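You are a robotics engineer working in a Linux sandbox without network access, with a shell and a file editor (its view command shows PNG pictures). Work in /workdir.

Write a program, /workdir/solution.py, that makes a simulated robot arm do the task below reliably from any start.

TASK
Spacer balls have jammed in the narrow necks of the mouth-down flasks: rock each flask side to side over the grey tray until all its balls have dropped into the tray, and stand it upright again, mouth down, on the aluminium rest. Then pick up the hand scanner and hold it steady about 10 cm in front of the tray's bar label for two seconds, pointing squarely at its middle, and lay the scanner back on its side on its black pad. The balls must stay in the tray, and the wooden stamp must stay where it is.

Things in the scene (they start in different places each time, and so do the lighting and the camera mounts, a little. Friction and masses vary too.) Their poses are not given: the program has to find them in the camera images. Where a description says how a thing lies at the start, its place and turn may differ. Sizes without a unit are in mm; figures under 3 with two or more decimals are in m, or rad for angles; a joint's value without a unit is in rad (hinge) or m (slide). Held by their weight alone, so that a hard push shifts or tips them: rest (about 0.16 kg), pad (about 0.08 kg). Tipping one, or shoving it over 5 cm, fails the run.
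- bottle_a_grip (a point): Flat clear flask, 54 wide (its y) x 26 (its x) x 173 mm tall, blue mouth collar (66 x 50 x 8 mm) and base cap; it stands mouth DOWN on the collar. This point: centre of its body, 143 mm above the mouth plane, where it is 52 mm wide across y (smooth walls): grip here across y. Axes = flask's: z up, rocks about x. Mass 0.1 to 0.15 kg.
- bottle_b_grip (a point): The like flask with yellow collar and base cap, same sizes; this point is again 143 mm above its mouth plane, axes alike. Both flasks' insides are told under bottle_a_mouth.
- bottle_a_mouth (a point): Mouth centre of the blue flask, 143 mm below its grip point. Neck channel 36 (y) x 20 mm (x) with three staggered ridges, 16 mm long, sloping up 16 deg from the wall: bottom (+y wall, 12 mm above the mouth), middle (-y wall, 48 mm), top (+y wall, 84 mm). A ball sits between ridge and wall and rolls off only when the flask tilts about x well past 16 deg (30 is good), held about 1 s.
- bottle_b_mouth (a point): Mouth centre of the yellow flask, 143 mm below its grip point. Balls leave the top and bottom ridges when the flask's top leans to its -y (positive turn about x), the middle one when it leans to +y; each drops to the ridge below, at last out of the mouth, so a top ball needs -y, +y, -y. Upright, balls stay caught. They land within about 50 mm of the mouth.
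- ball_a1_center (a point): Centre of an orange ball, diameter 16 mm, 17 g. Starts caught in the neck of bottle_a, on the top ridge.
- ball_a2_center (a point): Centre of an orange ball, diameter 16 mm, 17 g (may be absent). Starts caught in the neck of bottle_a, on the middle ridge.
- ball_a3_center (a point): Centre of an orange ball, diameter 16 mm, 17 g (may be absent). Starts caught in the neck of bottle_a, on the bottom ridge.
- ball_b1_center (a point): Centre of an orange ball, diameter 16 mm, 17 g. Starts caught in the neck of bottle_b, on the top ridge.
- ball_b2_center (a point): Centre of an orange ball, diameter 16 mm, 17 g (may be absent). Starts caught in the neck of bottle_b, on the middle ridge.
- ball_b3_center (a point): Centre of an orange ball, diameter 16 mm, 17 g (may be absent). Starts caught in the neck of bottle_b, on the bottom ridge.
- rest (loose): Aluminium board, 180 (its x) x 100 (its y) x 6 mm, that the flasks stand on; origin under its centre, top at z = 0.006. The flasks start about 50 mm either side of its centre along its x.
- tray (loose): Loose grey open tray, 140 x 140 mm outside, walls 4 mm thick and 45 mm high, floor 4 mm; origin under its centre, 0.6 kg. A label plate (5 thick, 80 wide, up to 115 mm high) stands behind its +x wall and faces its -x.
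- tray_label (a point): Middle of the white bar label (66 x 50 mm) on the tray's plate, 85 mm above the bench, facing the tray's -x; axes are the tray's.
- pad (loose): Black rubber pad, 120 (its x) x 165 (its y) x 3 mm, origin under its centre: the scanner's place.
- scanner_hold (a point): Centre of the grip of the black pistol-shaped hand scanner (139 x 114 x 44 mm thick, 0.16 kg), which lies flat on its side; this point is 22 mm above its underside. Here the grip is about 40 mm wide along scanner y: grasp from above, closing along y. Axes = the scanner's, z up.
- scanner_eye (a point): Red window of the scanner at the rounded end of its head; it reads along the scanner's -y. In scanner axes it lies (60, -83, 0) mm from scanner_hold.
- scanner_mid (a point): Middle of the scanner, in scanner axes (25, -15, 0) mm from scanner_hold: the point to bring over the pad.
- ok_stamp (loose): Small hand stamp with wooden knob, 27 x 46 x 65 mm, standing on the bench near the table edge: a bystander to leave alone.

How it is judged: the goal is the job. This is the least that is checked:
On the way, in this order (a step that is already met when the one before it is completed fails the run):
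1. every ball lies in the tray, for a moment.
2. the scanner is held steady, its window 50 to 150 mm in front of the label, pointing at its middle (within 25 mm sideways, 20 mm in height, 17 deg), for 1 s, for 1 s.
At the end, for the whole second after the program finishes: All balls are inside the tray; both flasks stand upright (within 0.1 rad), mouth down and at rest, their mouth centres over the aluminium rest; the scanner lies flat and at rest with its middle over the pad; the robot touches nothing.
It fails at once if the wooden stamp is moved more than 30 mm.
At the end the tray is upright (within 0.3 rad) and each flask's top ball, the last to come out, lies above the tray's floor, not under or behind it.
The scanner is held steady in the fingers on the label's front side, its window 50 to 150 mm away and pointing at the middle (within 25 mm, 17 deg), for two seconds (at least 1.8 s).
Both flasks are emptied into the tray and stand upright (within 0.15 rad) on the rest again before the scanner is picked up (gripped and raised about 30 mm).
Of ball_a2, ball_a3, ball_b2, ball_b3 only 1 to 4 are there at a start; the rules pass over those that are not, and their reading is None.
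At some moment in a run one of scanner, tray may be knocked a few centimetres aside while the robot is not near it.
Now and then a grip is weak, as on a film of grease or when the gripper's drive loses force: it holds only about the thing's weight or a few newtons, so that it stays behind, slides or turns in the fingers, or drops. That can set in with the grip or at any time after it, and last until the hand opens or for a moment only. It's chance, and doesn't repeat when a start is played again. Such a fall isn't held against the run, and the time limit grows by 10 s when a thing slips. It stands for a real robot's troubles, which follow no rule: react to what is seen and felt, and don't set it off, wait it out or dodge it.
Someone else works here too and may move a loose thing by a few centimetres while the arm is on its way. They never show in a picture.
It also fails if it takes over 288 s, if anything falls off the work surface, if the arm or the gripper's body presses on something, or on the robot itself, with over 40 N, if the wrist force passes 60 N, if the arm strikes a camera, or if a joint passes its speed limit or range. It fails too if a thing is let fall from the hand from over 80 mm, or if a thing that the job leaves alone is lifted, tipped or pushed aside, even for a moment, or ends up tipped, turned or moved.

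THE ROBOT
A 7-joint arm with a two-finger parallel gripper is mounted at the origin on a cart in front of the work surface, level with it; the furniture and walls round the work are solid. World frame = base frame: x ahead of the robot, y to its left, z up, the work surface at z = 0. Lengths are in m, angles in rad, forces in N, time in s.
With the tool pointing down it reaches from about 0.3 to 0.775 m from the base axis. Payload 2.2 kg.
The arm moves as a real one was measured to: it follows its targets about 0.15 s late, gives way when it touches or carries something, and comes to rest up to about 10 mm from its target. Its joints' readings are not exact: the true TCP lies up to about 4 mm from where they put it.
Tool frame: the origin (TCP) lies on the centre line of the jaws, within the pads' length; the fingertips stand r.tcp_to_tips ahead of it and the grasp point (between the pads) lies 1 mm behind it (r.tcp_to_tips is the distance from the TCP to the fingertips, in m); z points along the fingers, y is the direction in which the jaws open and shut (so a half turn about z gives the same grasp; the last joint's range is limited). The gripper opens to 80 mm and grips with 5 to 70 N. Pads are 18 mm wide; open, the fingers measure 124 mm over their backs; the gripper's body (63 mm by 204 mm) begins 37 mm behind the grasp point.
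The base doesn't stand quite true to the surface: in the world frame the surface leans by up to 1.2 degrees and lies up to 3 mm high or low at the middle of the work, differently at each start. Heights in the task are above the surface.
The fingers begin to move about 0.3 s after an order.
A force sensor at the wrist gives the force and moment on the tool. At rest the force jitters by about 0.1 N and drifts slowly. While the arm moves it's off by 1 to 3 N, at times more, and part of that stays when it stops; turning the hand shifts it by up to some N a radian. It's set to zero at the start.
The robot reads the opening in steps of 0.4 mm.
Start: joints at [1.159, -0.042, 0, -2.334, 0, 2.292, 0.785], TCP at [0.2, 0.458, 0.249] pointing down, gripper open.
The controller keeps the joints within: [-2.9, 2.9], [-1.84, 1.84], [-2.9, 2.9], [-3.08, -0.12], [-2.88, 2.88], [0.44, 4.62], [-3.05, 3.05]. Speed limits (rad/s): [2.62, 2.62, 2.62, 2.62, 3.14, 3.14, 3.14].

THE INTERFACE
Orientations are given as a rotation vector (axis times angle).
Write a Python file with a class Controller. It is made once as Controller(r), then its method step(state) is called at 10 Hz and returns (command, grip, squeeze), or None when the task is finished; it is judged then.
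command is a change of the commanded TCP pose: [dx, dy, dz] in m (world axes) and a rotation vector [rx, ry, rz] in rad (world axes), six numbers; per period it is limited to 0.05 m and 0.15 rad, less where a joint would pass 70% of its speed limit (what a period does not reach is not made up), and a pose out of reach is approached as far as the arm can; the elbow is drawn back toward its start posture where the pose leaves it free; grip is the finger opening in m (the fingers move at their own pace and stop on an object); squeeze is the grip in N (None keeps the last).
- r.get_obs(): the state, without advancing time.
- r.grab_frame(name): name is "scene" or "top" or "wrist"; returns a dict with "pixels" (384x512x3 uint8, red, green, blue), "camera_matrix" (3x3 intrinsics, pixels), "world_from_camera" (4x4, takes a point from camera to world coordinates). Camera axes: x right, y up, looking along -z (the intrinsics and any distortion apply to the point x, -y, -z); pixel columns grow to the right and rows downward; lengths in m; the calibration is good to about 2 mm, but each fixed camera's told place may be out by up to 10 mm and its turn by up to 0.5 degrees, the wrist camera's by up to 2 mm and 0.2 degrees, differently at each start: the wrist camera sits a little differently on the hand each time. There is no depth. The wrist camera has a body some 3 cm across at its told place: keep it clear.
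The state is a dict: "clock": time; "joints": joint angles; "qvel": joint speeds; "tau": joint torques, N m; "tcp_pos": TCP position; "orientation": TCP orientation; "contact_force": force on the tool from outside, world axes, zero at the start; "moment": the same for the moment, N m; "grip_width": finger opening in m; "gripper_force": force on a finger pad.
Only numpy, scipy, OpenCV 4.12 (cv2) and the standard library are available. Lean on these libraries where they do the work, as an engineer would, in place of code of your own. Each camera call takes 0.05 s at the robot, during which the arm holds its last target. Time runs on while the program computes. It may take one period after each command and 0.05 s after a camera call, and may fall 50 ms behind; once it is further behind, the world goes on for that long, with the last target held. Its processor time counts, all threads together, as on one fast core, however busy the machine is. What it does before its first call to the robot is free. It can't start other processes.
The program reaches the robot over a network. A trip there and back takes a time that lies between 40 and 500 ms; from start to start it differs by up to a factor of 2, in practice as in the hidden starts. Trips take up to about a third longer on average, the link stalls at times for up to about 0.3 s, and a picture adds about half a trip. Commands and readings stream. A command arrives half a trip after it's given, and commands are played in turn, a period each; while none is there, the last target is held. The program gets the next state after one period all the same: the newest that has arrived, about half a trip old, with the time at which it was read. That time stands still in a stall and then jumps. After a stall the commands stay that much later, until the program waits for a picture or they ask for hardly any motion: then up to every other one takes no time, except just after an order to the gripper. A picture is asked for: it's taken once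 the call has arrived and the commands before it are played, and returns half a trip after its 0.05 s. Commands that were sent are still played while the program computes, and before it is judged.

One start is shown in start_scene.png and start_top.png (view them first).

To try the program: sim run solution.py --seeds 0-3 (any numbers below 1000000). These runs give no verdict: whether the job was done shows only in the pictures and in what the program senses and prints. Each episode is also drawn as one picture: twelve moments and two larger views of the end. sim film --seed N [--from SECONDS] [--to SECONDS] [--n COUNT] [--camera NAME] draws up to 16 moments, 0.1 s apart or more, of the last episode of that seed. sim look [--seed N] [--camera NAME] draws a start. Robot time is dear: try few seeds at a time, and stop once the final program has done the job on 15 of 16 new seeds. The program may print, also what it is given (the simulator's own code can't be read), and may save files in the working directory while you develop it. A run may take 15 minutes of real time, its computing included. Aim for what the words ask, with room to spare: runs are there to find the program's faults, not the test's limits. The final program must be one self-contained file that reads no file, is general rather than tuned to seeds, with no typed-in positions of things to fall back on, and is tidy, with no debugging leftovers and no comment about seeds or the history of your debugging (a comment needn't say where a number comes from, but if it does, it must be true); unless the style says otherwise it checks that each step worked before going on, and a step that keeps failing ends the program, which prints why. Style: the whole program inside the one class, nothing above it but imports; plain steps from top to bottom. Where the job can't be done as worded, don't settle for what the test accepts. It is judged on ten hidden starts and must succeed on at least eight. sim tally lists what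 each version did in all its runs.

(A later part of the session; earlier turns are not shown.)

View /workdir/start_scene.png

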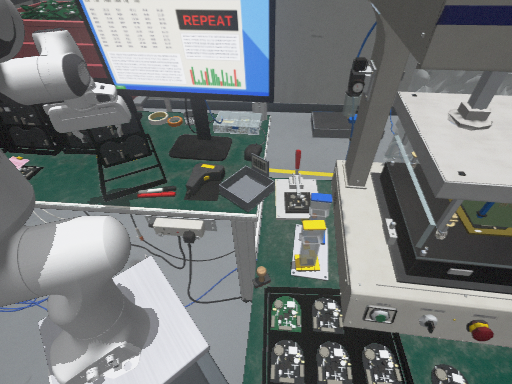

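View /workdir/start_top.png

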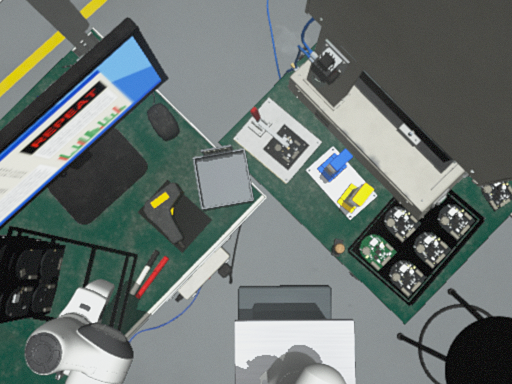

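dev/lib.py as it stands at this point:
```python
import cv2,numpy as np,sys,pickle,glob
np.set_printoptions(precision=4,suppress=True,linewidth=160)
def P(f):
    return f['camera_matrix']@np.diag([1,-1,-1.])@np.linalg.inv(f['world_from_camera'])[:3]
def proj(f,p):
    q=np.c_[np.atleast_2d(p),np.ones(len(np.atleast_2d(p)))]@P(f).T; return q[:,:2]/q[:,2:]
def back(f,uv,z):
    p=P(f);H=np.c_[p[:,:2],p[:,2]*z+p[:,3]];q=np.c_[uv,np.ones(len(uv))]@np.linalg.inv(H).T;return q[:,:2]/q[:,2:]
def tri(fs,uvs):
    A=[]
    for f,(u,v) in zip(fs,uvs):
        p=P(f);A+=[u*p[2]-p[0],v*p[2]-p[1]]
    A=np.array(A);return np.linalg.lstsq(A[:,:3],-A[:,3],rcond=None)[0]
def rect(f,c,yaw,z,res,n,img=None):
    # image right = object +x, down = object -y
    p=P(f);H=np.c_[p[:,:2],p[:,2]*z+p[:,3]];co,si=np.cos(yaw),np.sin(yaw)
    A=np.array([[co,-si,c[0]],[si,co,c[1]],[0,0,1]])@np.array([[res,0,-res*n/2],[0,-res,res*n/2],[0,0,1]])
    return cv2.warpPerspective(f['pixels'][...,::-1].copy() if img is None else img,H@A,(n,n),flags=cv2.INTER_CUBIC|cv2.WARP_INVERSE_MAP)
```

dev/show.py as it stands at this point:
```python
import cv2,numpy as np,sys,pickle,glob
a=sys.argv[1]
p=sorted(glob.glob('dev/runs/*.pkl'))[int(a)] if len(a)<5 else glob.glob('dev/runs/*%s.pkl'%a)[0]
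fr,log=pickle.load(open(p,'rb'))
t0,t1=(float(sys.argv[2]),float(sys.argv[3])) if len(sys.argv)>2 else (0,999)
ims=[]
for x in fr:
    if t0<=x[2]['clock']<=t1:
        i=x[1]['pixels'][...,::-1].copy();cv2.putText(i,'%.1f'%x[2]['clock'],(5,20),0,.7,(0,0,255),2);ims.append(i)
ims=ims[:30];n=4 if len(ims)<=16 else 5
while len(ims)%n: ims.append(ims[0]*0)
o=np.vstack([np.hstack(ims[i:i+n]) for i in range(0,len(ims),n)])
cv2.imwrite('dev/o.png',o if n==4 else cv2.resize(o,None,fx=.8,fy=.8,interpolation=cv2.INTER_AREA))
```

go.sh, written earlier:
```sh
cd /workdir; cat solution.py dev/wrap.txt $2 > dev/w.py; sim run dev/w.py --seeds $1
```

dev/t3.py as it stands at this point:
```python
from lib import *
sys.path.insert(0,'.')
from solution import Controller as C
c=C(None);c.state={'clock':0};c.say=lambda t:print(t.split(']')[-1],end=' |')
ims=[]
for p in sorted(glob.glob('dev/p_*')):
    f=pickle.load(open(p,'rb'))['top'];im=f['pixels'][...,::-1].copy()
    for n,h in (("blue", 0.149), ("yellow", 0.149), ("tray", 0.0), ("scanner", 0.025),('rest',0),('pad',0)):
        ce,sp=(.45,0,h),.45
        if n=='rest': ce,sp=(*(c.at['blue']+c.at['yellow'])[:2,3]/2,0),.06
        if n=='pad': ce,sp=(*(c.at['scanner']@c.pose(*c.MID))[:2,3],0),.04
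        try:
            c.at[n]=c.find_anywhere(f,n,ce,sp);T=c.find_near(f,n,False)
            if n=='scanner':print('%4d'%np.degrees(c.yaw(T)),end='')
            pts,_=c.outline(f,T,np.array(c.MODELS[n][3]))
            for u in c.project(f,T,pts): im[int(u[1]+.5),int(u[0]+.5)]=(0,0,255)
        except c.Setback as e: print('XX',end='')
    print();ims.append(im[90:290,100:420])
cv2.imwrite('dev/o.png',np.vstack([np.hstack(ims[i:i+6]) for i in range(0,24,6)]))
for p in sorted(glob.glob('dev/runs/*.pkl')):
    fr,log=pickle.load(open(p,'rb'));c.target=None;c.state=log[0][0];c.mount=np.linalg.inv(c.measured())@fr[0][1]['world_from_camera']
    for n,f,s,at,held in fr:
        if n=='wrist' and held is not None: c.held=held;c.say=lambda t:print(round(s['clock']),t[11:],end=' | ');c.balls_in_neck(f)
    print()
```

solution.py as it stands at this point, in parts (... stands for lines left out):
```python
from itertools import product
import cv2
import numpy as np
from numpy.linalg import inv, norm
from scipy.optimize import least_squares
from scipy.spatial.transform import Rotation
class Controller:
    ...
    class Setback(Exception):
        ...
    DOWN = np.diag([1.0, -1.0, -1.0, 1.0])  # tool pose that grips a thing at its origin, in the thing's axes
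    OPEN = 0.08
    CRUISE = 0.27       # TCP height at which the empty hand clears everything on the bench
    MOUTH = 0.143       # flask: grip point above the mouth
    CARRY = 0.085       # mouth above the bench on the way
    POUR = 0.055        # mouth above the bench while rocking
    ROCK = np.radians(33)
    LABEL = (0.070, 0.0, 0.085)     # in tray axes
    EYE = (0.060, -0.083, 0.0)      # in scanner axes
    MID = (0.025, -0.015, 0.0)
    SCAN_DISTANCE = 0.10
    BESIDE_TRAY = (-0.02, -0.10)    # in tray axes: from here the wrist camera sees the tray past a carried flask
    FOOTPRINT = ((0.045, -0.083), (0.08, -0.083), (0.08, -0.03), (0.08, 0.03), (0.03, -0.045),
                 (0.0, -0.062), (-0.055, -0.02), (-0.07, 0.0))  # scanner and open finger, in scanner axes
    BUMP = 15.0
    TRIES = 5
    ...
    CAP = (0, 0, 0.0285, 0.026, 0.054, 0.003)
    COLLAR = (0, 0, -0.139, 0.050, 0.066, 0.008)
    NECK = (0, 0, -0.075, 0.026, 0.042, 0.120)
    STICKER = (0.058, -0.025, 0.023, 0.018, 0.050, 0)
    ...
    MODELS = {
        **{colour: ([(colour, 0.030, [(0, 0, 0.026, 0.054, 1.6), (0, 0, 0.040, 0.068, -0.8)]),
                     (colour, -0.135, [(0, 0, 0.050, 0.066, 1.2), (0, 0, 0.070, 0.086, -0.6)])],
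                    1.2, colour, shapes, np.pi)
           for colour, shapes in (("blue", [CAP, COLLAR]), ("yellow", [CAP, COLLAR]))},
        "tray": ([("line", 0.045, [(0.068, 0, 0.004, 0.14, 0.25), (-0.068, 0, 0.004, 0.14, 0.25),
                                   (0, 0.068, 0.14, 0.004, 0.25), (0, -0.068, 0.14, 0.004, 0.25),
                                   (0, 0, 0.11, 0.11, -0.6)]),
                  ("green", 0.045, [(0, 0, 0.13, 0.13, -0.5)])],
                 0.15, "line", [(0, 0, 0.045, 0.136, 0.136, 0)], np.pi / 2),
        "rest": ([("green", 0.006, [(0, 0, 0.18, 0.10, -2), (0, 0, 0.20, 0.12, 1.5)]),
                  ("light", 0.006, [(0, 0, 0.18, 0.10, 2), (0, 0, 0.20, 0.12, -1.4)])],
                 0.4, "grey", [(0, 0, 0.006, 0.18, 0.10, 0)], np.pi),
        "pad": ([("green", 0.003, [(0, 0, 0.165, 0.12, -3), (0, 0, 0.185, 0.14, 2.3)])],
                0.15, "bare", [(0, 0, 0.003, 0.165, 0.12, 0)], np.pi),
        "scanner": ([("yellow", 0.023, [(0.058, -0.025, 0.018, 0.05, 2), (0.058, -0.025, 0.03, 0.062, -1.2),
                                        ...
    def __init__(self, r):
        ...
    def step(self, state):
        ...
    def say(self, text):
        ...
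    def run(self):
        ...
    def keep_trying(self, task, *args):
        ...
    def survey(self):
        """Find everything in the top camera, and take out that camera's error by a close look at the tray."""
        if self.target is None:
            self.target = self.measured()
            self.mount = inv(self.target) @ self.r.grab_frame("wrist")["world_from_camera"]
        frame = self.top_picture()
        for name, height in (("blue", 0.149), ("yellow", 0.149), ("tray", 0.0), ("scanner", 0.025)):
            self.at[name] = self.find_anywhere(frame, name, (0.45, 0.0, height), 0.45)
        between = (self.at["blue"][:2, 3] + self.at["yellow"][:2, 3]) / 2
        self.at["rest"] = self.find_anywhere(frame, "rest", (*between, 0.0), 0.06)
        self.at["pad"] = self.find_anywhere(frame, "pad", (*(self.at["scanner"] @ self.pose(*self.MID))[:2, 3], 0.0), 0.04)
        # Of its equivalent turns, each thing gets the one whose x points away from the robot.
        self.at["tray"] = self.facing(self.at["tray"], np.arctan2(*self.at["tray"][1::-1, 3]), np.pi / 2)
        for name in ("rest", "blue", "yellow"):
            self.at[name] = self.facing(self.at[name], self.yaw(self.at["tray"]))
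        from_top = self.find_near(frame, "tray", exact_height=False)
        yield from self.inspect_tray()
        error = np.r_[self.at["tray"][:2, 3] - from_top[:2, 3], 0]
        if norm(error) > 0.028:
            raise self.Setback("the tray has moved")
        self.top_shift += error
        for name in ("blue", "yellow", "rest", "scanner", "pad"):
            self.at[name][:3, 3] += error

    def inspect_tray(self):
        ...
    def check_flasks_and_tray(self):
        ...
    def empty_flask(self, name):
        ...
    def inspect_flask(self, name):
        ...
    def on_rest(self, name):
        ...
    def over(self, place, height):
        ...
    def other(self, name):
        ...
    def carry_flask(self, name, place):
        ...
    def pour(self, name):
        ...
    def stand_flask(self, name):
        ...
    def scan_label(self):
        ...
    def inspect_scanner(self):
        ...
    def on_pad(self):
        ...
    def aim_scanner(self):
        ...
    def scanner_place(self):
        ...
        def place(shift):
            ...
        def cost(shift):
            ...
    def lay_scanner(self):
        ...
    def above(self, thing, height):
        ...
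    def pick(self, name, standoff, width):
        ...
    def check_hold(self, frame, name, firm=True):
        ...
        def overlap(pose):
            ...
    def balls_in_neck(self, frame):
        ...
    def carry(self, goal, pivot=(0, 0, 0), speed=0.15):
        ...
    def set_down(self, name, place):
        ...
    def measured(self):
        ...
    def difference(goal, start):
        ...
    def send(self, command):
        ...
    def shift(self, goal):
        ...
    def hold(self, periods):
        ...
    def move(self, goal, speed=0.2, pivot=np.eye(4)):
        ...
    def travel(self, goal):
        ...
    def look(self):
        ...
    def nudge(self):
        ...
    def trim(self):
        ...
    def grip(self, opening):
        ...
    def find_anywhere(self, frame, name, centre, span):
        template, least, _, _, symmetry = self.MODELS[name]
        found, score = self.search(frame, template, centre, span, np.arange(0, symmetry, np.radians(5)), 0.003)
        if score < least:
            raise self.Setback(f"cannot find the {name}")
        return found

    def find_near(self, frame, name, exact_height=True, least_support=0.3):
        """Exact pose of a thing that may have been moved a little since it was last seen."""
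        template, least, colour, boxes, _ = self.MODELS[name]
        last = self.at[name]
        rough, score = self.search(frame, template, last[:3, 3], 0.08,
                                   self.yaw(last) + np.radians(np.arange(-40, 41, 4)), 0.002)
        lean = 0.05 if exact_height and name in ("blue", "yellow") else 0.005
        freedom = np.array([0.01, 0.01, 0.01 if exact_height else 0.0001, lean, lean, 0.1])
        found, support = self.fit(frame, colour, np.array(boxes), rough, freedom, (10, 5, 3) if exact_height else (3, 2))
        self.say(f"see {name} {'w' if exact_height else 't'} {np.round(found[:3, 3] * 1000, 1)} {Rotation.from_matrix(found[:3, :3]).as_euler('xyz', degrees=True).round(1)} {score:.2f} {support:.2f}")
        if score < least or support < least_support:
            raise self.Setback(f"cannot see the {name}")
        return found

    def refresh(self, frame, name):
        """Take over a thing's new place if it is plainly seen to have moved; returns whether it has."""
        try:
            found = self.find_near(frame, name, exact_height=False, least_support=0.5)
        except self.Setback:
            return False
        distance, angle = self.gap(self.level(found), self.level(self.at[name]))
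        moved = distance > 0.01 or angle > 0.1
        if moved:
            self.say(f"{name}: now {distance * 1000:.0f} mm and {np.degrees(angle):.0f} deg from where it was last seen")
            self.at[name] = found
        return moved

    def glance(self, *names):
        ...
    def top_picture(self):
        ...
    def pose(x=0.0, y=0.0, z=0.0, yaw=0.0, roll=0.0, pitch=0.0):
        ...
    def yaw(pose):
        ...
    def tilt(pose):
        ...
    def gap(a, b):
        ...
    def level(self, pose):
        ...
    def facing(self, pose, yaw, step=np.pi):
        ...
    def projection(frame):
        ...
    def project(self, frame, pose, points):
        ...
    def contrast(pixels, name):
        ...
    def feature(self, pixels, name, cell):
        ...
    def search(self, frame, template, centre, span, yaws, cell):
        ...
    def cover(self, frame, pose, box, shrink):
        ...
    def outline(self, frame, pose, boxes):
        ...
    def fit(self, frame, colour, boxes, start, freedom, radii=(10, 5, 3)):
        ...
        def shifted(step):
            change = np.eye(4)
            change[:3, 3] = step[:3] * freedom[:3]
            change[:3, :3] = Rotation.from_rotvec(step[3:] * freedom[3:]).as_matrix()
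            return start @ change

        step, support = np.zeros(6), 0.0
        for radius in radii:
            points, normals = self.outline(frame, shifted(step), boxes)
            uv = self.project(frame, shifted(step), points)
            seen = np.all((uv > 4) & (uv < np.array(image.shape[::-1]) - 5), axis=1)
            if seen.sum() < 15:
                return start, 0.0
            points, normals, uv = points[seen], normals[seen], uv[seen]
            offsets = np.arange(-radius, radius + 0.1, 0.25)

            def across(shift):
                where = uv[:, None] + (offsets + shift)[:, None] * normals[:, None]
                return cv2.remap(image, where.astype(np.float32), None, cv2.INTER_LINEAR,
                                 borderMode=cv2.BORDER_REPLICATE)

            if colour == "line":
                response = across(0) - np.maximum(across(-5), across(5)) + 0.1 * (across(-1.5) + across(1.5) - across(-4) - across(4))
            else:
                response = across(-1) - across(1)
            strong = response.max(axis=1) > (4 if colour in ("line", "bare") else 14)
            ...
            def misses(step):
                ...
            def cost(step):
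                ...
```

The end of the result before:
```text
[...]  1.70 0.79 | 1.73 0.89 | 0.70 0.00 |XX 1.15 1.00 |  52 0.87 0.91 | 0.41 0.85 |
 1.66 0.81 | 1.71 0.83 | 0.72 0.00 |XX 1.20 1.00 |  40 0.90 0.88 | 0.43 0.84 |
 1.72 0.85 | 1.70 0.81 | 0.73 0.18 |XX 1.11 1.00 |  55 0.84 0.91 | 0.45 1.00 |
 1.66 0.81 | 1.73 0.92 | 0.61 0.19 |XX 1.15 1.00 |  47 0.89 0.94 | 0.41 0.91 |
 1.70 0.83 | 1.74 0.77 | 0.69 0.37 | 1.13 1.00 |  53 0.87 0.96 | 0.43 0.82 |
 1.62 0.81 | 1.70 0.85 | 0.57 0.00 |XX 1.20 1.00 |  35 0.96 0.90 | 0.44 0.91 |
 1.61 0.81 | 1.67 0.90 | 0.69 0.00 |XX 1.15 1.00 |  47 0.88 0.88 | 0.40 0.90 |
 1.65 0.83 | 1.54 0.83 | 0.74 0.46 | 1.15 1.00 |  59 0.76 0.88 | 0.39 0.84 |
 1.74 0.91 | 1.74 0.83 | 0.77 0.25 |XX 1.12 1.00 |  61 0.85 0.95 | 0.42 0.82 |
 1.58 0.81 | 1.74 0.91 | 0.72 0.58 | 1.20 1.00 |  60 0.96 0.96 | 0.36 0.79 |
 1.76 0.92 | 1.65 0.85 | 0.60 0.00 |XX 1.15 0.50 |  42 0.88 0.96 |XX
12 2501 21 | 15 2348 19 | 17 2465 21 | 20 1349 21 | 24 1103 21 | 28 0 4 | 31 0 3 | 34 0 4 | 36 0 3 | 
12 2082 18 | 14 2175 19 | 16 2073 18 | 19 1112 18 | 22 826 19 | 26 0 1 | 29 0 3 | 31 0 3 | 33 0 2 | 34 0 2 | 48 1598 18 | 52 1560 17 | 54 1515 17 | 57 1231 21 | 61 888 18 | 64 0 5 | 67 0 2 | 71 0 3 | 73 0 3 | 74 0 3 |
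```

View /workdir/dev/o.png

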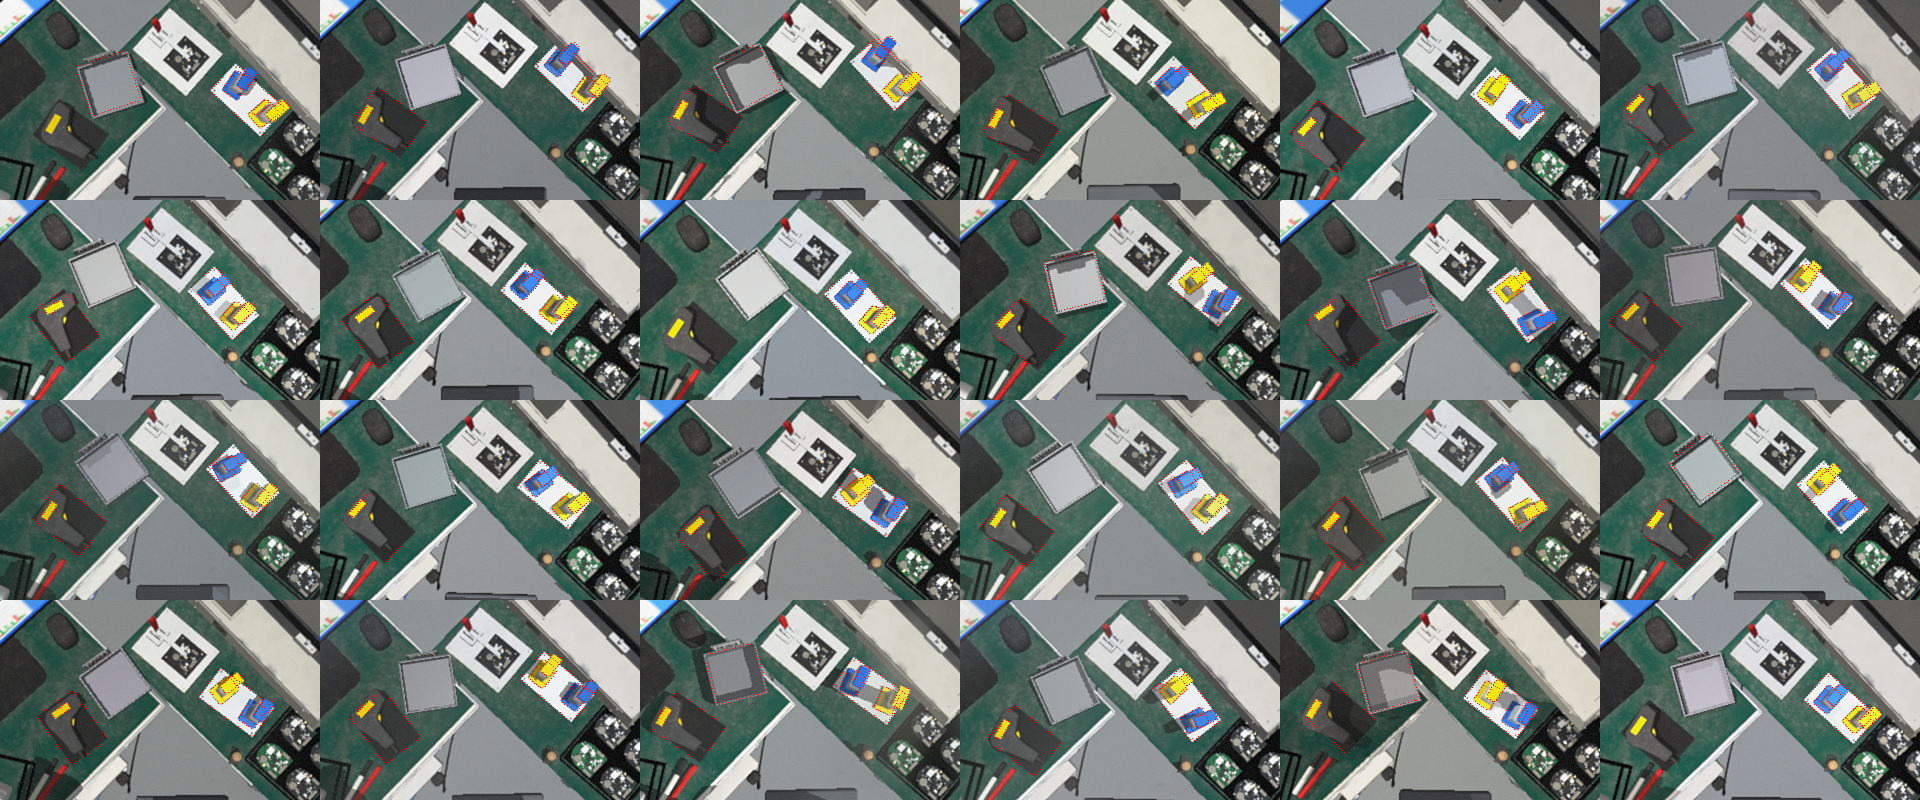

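```bash
cd /workdir; cat > dev/e3.py <<'E'
exec(open('dev/ed.py').read())
between('''                response = across(0)''','''            else:
                response''','''                half = 0.002 * frame["camera_matrix"][0, 0] / norm(frame["world_from_camera"][:3, 3] - start[:3, 3])
                response = (across(-half / 2) + across(half / 2)) / 2 - np.maximum(across(-half - 1.3), across(half + 1.3))
''')
rep('''(4 if colour in ("line", "bare") else 14)''','''{"line": 1.5, "bare": 4}.get(colour, 14)''')
rep('''        for name, height in (("blue", 0.149), ("yellow", 0.149), ("tray", 0.0), ("scanner", 0.025)):
            self.at[name] = self.find_anywhere(frame, name, (0.45, 0.0, height), 0.45)
''','''        for name, height in (("blue", 0.149), ("yellow", 0.149), ("tray", 0.0), ("scanner", 0.025)):
            self.at[name] = self.find_anywhere(frame, name, (0.45, 0.0, height), 0.45)
''')
rep('''        found, score = self.search(frame, template, centre, span,''','''        if name == "scanner":   # its sticker has the yellow flask's colour
            flask = self.cover(frame, self.at["yellow"], (0, 0, -0.057, 0.07, 0.09, 0.173), 1)
            frame = dict(frame, pixels=np.where(flask[..., None], np.uint8(255), frame["pixels"]))
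        found, score = self.search(frame, template, centre, span,''')
save()
E
python3 dev/e3.py; sed -i "s/print('%4d'%np.degrees(c.yaw(T)),end='')/print('%4d'%np.degrees(c.yaw(T)),T[:2,3].round(2),end='')/" dev/t3.py; python3 dev/t3.py | head -24; cat > dev/t4.py <<'E'
from lib import *
sys.path.insert(0,'.')
from solution import Controller as C
c=C(None);c.state={'clock':0}
for p in sorted(glob.glob('dev/runs/*.pkl')):
    fr,log=pickle.load(open(p,'rb'))
    for n,f,s,at,held in fr:
        if n=='wrist' and 'tray' in at and np.linalg.norm(s['tcp_pos'][:2]-at['tray'][:2,3])<.12:
            c.at=at;c.state=s
            try:c.find_near(f,'tray')
            except c.Setback: pass
E
python3 dev/t4.py
```

```text
 1.67 0.88 | 1.61 0.83 | 0.52 0.41 | 1.19 1.00 |  60 [0.39 0.33] 0.93 0.85 | 0.47 0.99 |
 1.65 0.85 | 1.57 0.79 | 0.57 0.53 | 1.21 1.00 |  60 [0.4  0.33] 0.76 0.66 | 0.40 0.79 |
 1.60 0.87 | 1.66 0.90 | 0.65 0.58 | 1.13 1.00 |  59 [0.42 0.35] 0.84 0.68 | 0.36 0.74 |
 1.73 0.92 | 1.70 0.92 | 0.67 0.51 | 1.19 1.00 |  60 [0.38 0.36] 0.93 0.96 | 0.40 0.86 |
 1.66 0.85 | 1.79 0.94 | 0.56 0.51 | 1.13 1.00 |  46 [0.39 0.39] 0.91 0.94 | 0.44 0.86 |
 1.68 0.83 | 1.73 0.92 | 0.60 0.53 | 1.14 1.00 |  48 [0.41 0.37] 0.81 0.78 | 0.35 0.78 |
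 1.70 0.79 | 1.74 0.81 | 0.77 0.67 | 1.12 1.00 |  25 [0.42 0.35] 0.90 0.97 | 0.44 0.93 |
 1.71 0.92 | 1.62 0.83 | 0.71 0.51 | 1.16 1.00 |  38 [0.39 0.33] 0.90 0.90 | 0.47 0.94 |
 1.74 0.92 | 1.71 0.85 | 0.72 0.53 | 1.10 1.00 |  55 [0.38 0.35] 0.89 0.93 | 0.38 0.75 |
 1.61 0.81 | 1.70 0.81 | 0.65 0.53 | 1.19 1.00 |  47 [0.39 0.37] 0.89 0.94 | 0.37 0.76 |
 1.72 0.92 | 1.71 0.81 | 0.69 0.68 | 1.20 1.00 |  37 [0.41 0.36] 0.94 0.91 | 0.41 0.93 |
 1.63 0.83 | 1.72 0.83 | 0.77 0.72 | 1.20 1.00 |  43 [0.41 0.38] 0.89 0.90 | 0.43 0.93 |
 1.71 0.92 | 1.63 0.85 | 0.62 0.28 |XX 1.20 1.00 |  55 [0.41 0.34] 0.88 1.00 | 0.45 0.90 |
 1.70 0.79 | 1.73 0.89 | 0.70 0.55 | 1.15 1.00 |  52 [0.41 0.36] 0.87 0.91 | 0.41 0.85 |
 1.66 0.81 | 1.71 0.83 | 0.72 0.63 | 1.20 1.00 |  40 [0.38 0.34] 0.90 0.88 | 0.43 0.84 |
 1.72 0.85 | 1.70 0.81 | 0.73 0.68 | 1.11 1.00 |  55 [0.39 0.37] 0.84 0.91 | 0.45 1.00 |
 1.66 0.81 | 1.73 0.92 | 0.61 0.49 | 1.15 1.00 |  47 [0.36 0.34] 0.89 0.94 | 0.41 0.91 |
 1.70 0.83 | 1.74 0.77 | 0.69 0.52 | 1.13 1.00 |  53 [0.37 0.32] 0.87 0.96 | 0.43 0.82 |
 1.62 0.81 | 1.70 0.85 | 0.57 0.50 | 1.20 1.00 |  35 [0.41 0.34] 0.96 0.90 | 0.44 0.91 |
 1.61 0.81 | 1.67 0.90 | 0.69 0.54 | 1.15 1.00 |  47 [0.42 0.36] 0.88 0.88 | 0.40 0.90 |
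 1.65 0.83 | 1.54 0.83 | 0.74 0.66 | 1.15 1.00 |  59 [0.4  0.37] 0.76 0.88 | 0.39 0.84 |
 1.74 0.91 | 1.74 0.83 | 0.77 0.63 | 1.12 1.00 |  61 [0.39 0.34] 0.85 0.95 | 0.42 0.82 |
 1.58 0.81 | 1.74 0.91 | 0.72 0.82 | 1.20 1.00 |  60 [0.4  0.34] 0.96 0.96 | 0.36 0.79 |
 1.76 0.92 | 1.65 0.85 | 0.60 0.49 | 1.10 1.00 |  56 [0.38 0.36] 0.88 0.96 | 0.45 0.91 |
   3.5 s  see tray w [541.9 214.    5.5] [ 0.1  0.  18.3] 0.51 0.84
  14.8 s  see tray w [540.3 213.2   4.3] [ 0.  -0.1 18.4] 0.70 0.74
  16.6 s  see tray w [544.7 214.5   4.5] [-0.  -0.2 18.2] 0.56 0.61
  19.7 s  see tray w [541.2 213.3   4.1] [ 0.  -0.2 18.4] 0.40 0.48
  23.5 s  see tray w [541.1 212.6   4.8] [-0.  -0.1 18.5] 0.27 0.41
  27.5 s  see tray w [541.4 213.4   4.2] [ 0.  -0.2 18.5] 0.40 0.45
  30.7 s  see tray w [540.6 213.2   4.9] [-0.  -0.  18.4] 0.66 0.62
   3.3 s  see tray w [529.2 176.5   0.3] [ 0.1  0.1 23.2] 0.64 0.69
  14.2 s  see tray w [528.9 176.2  -0.7] [ 0.   0.1 23. ] 0.70 0.79
  15.9 s  see tray w [531.7 177.2   0.1] [ 0.   0.2 23.3] 0.64 0.73
  18.8 s  see tray w [529.4 176.3  -0.5] [-0.   0.  23.1] 0.40 0.66
  22.5 s  see tray w [564.9 113.2   0.7] [-0. -0.  9.] 0.33 0.23
  26.2 s  see tray w [529.4 176.4  -0.4] [-0.   0.  23.1] 0.39 0.65
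  29.1 s  see tray w [528.7 176.3  -1. ] [ 0.   0.1 23.1] 0.65 0.78
  52.1 s  see tray w [521.8 195.6  -2.4] [-0.  -0.  34.1] 0.39 0.45
  53.9 s  see tray w [505.6 225.8   0.1] [-0.1  0.2 33.8] 0.62 0.58
  57.0 s  see tray w [503.5 224.4  -0.1] [ 0.   0.1 33.5] 0.43 0.59
  60.7 s  see tray w [503.1 225.2  -0.8] [ 0.2  0.1 34.2] 0.44 0.45
  64.4 s  see tray w [503.6 224.4  -0. ] [ 0.   0.1 33.5] 0.42 0.63
  67.3 s  see tray w [502.5 224.8  -1.4] [ 0.1 -0.1 33.5] 0.70 0.87
  82.9 s  see tray w [503.  224.7  -0.8] [ 0.   0.2 33.6] 0.76 0.93
```

```bash
cd /workdir; cat > dev/e4.py <<'E'
exec(open('dev/ed.py').read())
rep('least_support=0.3)','least_support=0.2)')
rep('least_support=0.5)','least_support=0.2 if name == "tray" else 0.5)')
rep('0.15, "line"','0.3, "line"')
rep("TRIES = 5","TRIES = 3")
save()
E
python3 dev/e4.py; mkdir -p dev/old; mv dev/runs/* dev/old; time bash dev/go.sh 0-3
```

```text
seed 0: ran (122.77 s, 0.78 s of it while the program computed)
  peaks (forces smoothed over 0.04 s; joint_speed as a share of its limit): {'wrist_N': 9.43, 'joint_speed': 0.4}; upsets: ['scanner knocked at 37.8 s']
  printed:
    id 1799222036845880
     109.3 s  window held 1 mm and 0.8 deg from its mark
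     120.8 s  done
seed 1: ran (115.67 s, 1.01 s of it while the program computed)
  peaks (forces smoothed over 0.04 s; joint_speed as a share of its limit): {'wrist_N': 7.44, 'joint_speed': 0.43}; upsets: ['tray knocked at 31.6 s']
  printed:
    id 1799222035573405
      50.3 s  tray: now 56 mm and 10 deg from where it was last seen
      86.7 s  pad: now 8 mm and 7 deg from where it was last seen
     103.0 s  window held 2 mm and 0.4 deg from its mark
     113.9 s  done
seed 2: ran (46.17 s, 0.48 s of it while the program computed)
  peaks (forces smoothed over 0.04 s; joint_speed as a share of its limit): {'wrist_N': 6.86, 'joint_speed': 0.29}; upsets: ['tray knocked at 42.1 s']
  printed:
    id 1799222035544424
      13.2 s  setback: the blue has slipped 9 mm and 1 deg
      29.8 s  setback: the blue has slipped 8 mm and 0 deg
      44.4 s  setback: the blue has slipped 8 mm and 0 deg
      44.4 s  giving up: empty_flask keeps failing: the blue has slipped 8 mm and 0 deg
seed 3: ran (26.91 s, 0.53 s of it while the program computed)
  peaks (forces smoothed over 0.04 s; joint_speed as a share of its limit): {'wrist_N': 2.91, 'joint_speed': 0.33}; upsets: ['tray was moved 25 mm at 2.6 s']
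  printed:
    id 1799222036821221
      12.4 s  setback: the blue has slipped 10 mm and 1 deg
      19.3 s  setback: the blue did not touch down
      25.4 s  setback: the blue did not touch down
      25.4 s  giving up: empty_flask keeps failing: the blue did not touch down
seed 0 drawn, picture: /workdir/pics/film_34_0.png
seed 1 drawn, picture: /workdir/pics/film_34_1.png
seed 2 drawn, picture: /workdir/pics/film_34_2.png
seed 3 drawn, picture: /workdir/pics/film_34_3.png
4 run

real	6m13.661s
user	0m0.074s
sys	0m0.013s
```

```bash
cd /workdir; cat dev/runs/*44424.txt dev/runs/*21221.txt; tail -42 dev/runs/*73405.txt; python3 dev/show.py 21221 0 30; cp dev/o.png dev/o2.png;  python3 dev/show.py 73405 84 130
```

View /workdir/dev/o2.png

View /workdir/dev/o.png

```text
   0.0 see tray t [554.1 212.2   0. ] [-0.  -0.  25.1] 0.65 0.58
   3.6 see tray w [5.457e+02 2.054e+02 4.000e-01] [-0.  -0.2 25.4] 0.91 0.93
   6.1 see blue w [ 595.5 -142.4  144.1] [-0.2 -0.4 51.2] 1.39 0.70
   7.7 see blue w [ 595.5 -143.   142.6] [ 0.  -0.4 50.9] 1.40 0.63
   7.7 err [  3.   -2.    0.3   1.2 -19.1  14.6]
   9.8 err [ 0.3 -0.8 -1.9 -7.1  1.6 -0.4]
  10.7 trimmed [ 0.3 -0.6 -1.2 -6.7  1.7 -4.3]
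  13.2 hold blue [-0.3 -0.3 -8.7] [-0.   0.9 -0.1] 0.46 0.61 w 0.0518 f 40.0
  13.2 setback: the blue has slipped 9 mm and 1 deg
  14.7 hold blue [-0.3 -0.3 -8.7] [-0.   0.9 -0.1] 0.52 0.69 w 0.0518 f 40.0
  16.4 err [  0.3   0.7   2.2  -1.4  -2.  -23.3]
  17.4 err [-0.4  0.   2.  -1.5  0.4  0.3]
  18.4 trimmed [-0.6 -0.3  2.  -1.7  0.6  1.6]
  20.8 touch -0.0090
  23.8 see blue w [ 587.4 -131.7  141. ] [ 0.3 -0.4 39.6] 1.45 0.61
  25.3 see blue w [ 587.5 -131.1  143.4] [ 0.1 -0.3 39.5] 1.44 0.63
  25.3 err [-0.4 -0.6 -2.7 -5.4  3.   2.1]
  27.4 trimmed [ 0.9  0.5 -1.4  1.5 -0.4  1.1]
  29.8 hold blue [-0.   0.6 -8.3] [0.  0.1 0.2] 0.51 0.64 w 0.0518 f 39.9
  29.8 setback: the blue has slipped 8 mm and 0 deg
  31.4 hold blue [ 0.   0.7 -9.5] [0.1 0.2 0.4] 0.52 0.65 w 0.0518 f 39.9
  33.1 trimmed [ 0.6 -1.3  0.8  2.7 -2.5  4.1]
  35.4 touch -0.0058
  38.5 see blue w [ 587.4 -132.1  141.4] [ 0.2 -0.5 39.8] 1.40 0.61
  40.0 see blue w [ 587.7 -131.6  143.1] [ 0.1 -0.3 39.6] 1.44 0.71
  40.0 err [-0.1 -0.6  0.3  0.5 -0.   5.5]
  42.0 trimmed [ 0.6  0.3 -1.8  2.6 -0.6  2.9]
  44.4 hold blue [-0.   0.7 -8.1] [ 0.   0.1 -0.1] 0.51 0.67 w 0.0518 f 39.9
  44.4 setback: the blue has slipped 8 mm and 0 deg
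  44.4 giving up: empty_flask keeps failing: the blue has slipped 8 mm and 0 deg
   0.0 see tray t [546.3 206.6  -0. ] [-0.  0. 17.] 0.56 0.53
   3.6 see tray w [539.6 190.   -3. ] [-0.1 -0.2 17.2] 0.42 0.78
   6.3 see blue w [ 582.6 -138.6  143.9] [-0.7 -0.7 49.6] 1.30 0.56
   7.8 see blue w [ 582.6 -139.1  144.7] [-0.6 -0.6 49.4] 1.43 0.63
   7.8 err [  3.4  -0.5   0.2   4.8 -20.2 -16.2]
   9.9 trimmed [ 0.4 -0.5 -1.6 -0.8  0.3  0.3]
  12.4 hold blue [ 0.  -1.8 -9.5] [-0.1  1.1  0.4] 0.51 0.69 w 0.0518 f 39.9
  12.4 setback: the blue has slipped 10 mm and 1 deg
  13.9 hold blue [ -3.6   0.9 -51.1] [0.1 3.5 0.4] 0.46 0.58 w 0.0518 f 39.9
  15.2 err [ 0.7 -0.7  2.5  7.3 -5.9 23.9]
  16.3 trimmed [-0.3  0.3  1.4  0.   1.1  2.1]
  19.3 setback: the blue did not touch down
  20.7 hold blue [ -3.8   1.2 -53.7] [0.1 3.7 0.7] 0.55 0.54 w 0.0518 f 39.9
  22.3 trimmed [-0.3  0.2 -1.  -2.7 -0.1 -5.2]
  25.4 setback: the blue did not touch down
  25.4 giving up: empty_flask keeps failing: the blue did not touch down
  66.5 hold yellow [-0.3  0.1 -1.5] [-0.   1.7 -0.1] 0.68 0.58 w 0.0518 f 40.0
  66.5 see orange 0 6
  69.4 hold yellow [-0.3  0.2 -1.2] [-0.   1.7 -0.1] 0.69 0.80 w 0.0518 f 40.0
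  69.4 see orange 0 2
  69.4 see rest t [ 493.  -111.8   -2.7] [-0.  -0.  43.8] 0.97 1.00
  69.4 see blue t [529.4 -73.5 146.4] [ 0.2  0.1 44.8] 1.75 0.92
  73.3 hold yellow [-0.3  0.2 -1.8] [-0.   1.7 -0.1] 0.69 0.63 w 0.0518 f 40.0
  74.9 err [ 1.   1.3  2.2 16.  -6.4 14.6]
  75.8 err [0.2 0.1 2.  0.5 0.3 0.4]
  76.7 trimmed [-1.2  0.2  1.1 -0.1  3.3  0.1]
  78.4 touch 0.0017
  81.5 see yellow w [ 459.7 -144.1  147.8] [ 0.6  1.2 44.3] 1.49 0.66
  84.1 see tray w [503.1 224.5  -0.7] [ 0.   0.2 33.4] 0.76 0.93
  84.1 see rest t [ 492.9 -111.9   -2.7] [-0.  -0.  43.8] 0.94 0.94
  84.1 see blue t [529.3 -73.5 146.4] [ 0.2  0.1 44.8] 1.75 0.92
  84.1 see yellow t [ 460.8 -142.7  147.8] [ 0.2  0.3 44.7] 1.65 0.83
  84.1 see scanner t [380.5 347.4  25. ] [ 0. -0. 57.] 0.64 0.88
  86.7 see scanner w [381.9 346.2  25. ] [ 0.  -0.  59.1] 0.98 1.00
  86.7 see pad t [395.1 329.5  -0. ] [ 0.2  0.3 48.4] 0.39 0.70
  86.7 pad: now 8 mm and 7 deg from where it was last seen
  88.5 see scanner w [381.9 346.4  24.6] [ 0.1  0.  59. ] 1.02 1.00
  88.5 err [ -1.7   3.8  -3.   -6.   -0.9 -13.7]
  90.4 err [ 1.4  1.8 -2.9  1.5  3.9 -2.3]
  91.3 trimmed [-0.1  0.8 -0.8  3.6  5.  -3.3]
  93.8 hold scanner [ 1.4  2.4 -0.5] [ 0.2  0.6 -1.6] 1.00 0.98 w 0.0450 f 38.6
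  95.2 hold scanner [ 1.6  2.6 -0.7] [ 0.4  0.2 -1.7] 1.00 0.98 w 0.0450 f 38.6
  95.2 see tray t [503.  224.7  -0.7] [-0.   0.  33.3] 0.78 0.62
  98.3 err [ -4.   -3.6   7.7  -3.9 -19.9  16.3]
  99.2 err [ 0.5 -2.  -0.1 -6.4 -3.6  0.8]
 100.1 trimmed [ 0.   0.8  0.2 -5.7 -1.4  4. ]
 100.1 hold scanner [ 1.6  2.7 -0.7] [ 0.5  0.4 -1.7] 1.00 0.99 w 0.0450 f 38.6
 103.0 hold scanner [ 1.5  2.7 -0.6] [ 0.6  0.5 -1.8] 1.00 0.99 w 0.0450 f 38.6
 103.0 window held 2 mm and 0.4 deg from its mark
 103.0 see pad t [395.3 329.7  -0. ] [-0.   0.  48.1] 0.43 0.96
 105.4 see tray t [503.  224.6  -0.7] [-0.   0.  33.3] 0.75 0.65
 106.2 hold scanner [ 1.5  2.7 -0.4] [ 0.6  0.5 -1.7] 1.00 0.97 w 0.0450 f 38.6
 107.8 err [  4.1   4.9  -5.2  18.4  -3.2 -11.6]
 108.7 trimmed [ 0.2  1.5 -1.2 10.2  6.4 -8.3]
 110.4 touch 0.0002
 113.9 see scanner w [370.6 310.9  24.8] [ 0.   0.  66.2] 0.94 1.00
 113.9 see pad t [395.3 329.4  -0. ] [ 0.2  0.1 48.3] 0.40 0.82
 113.9 done
```

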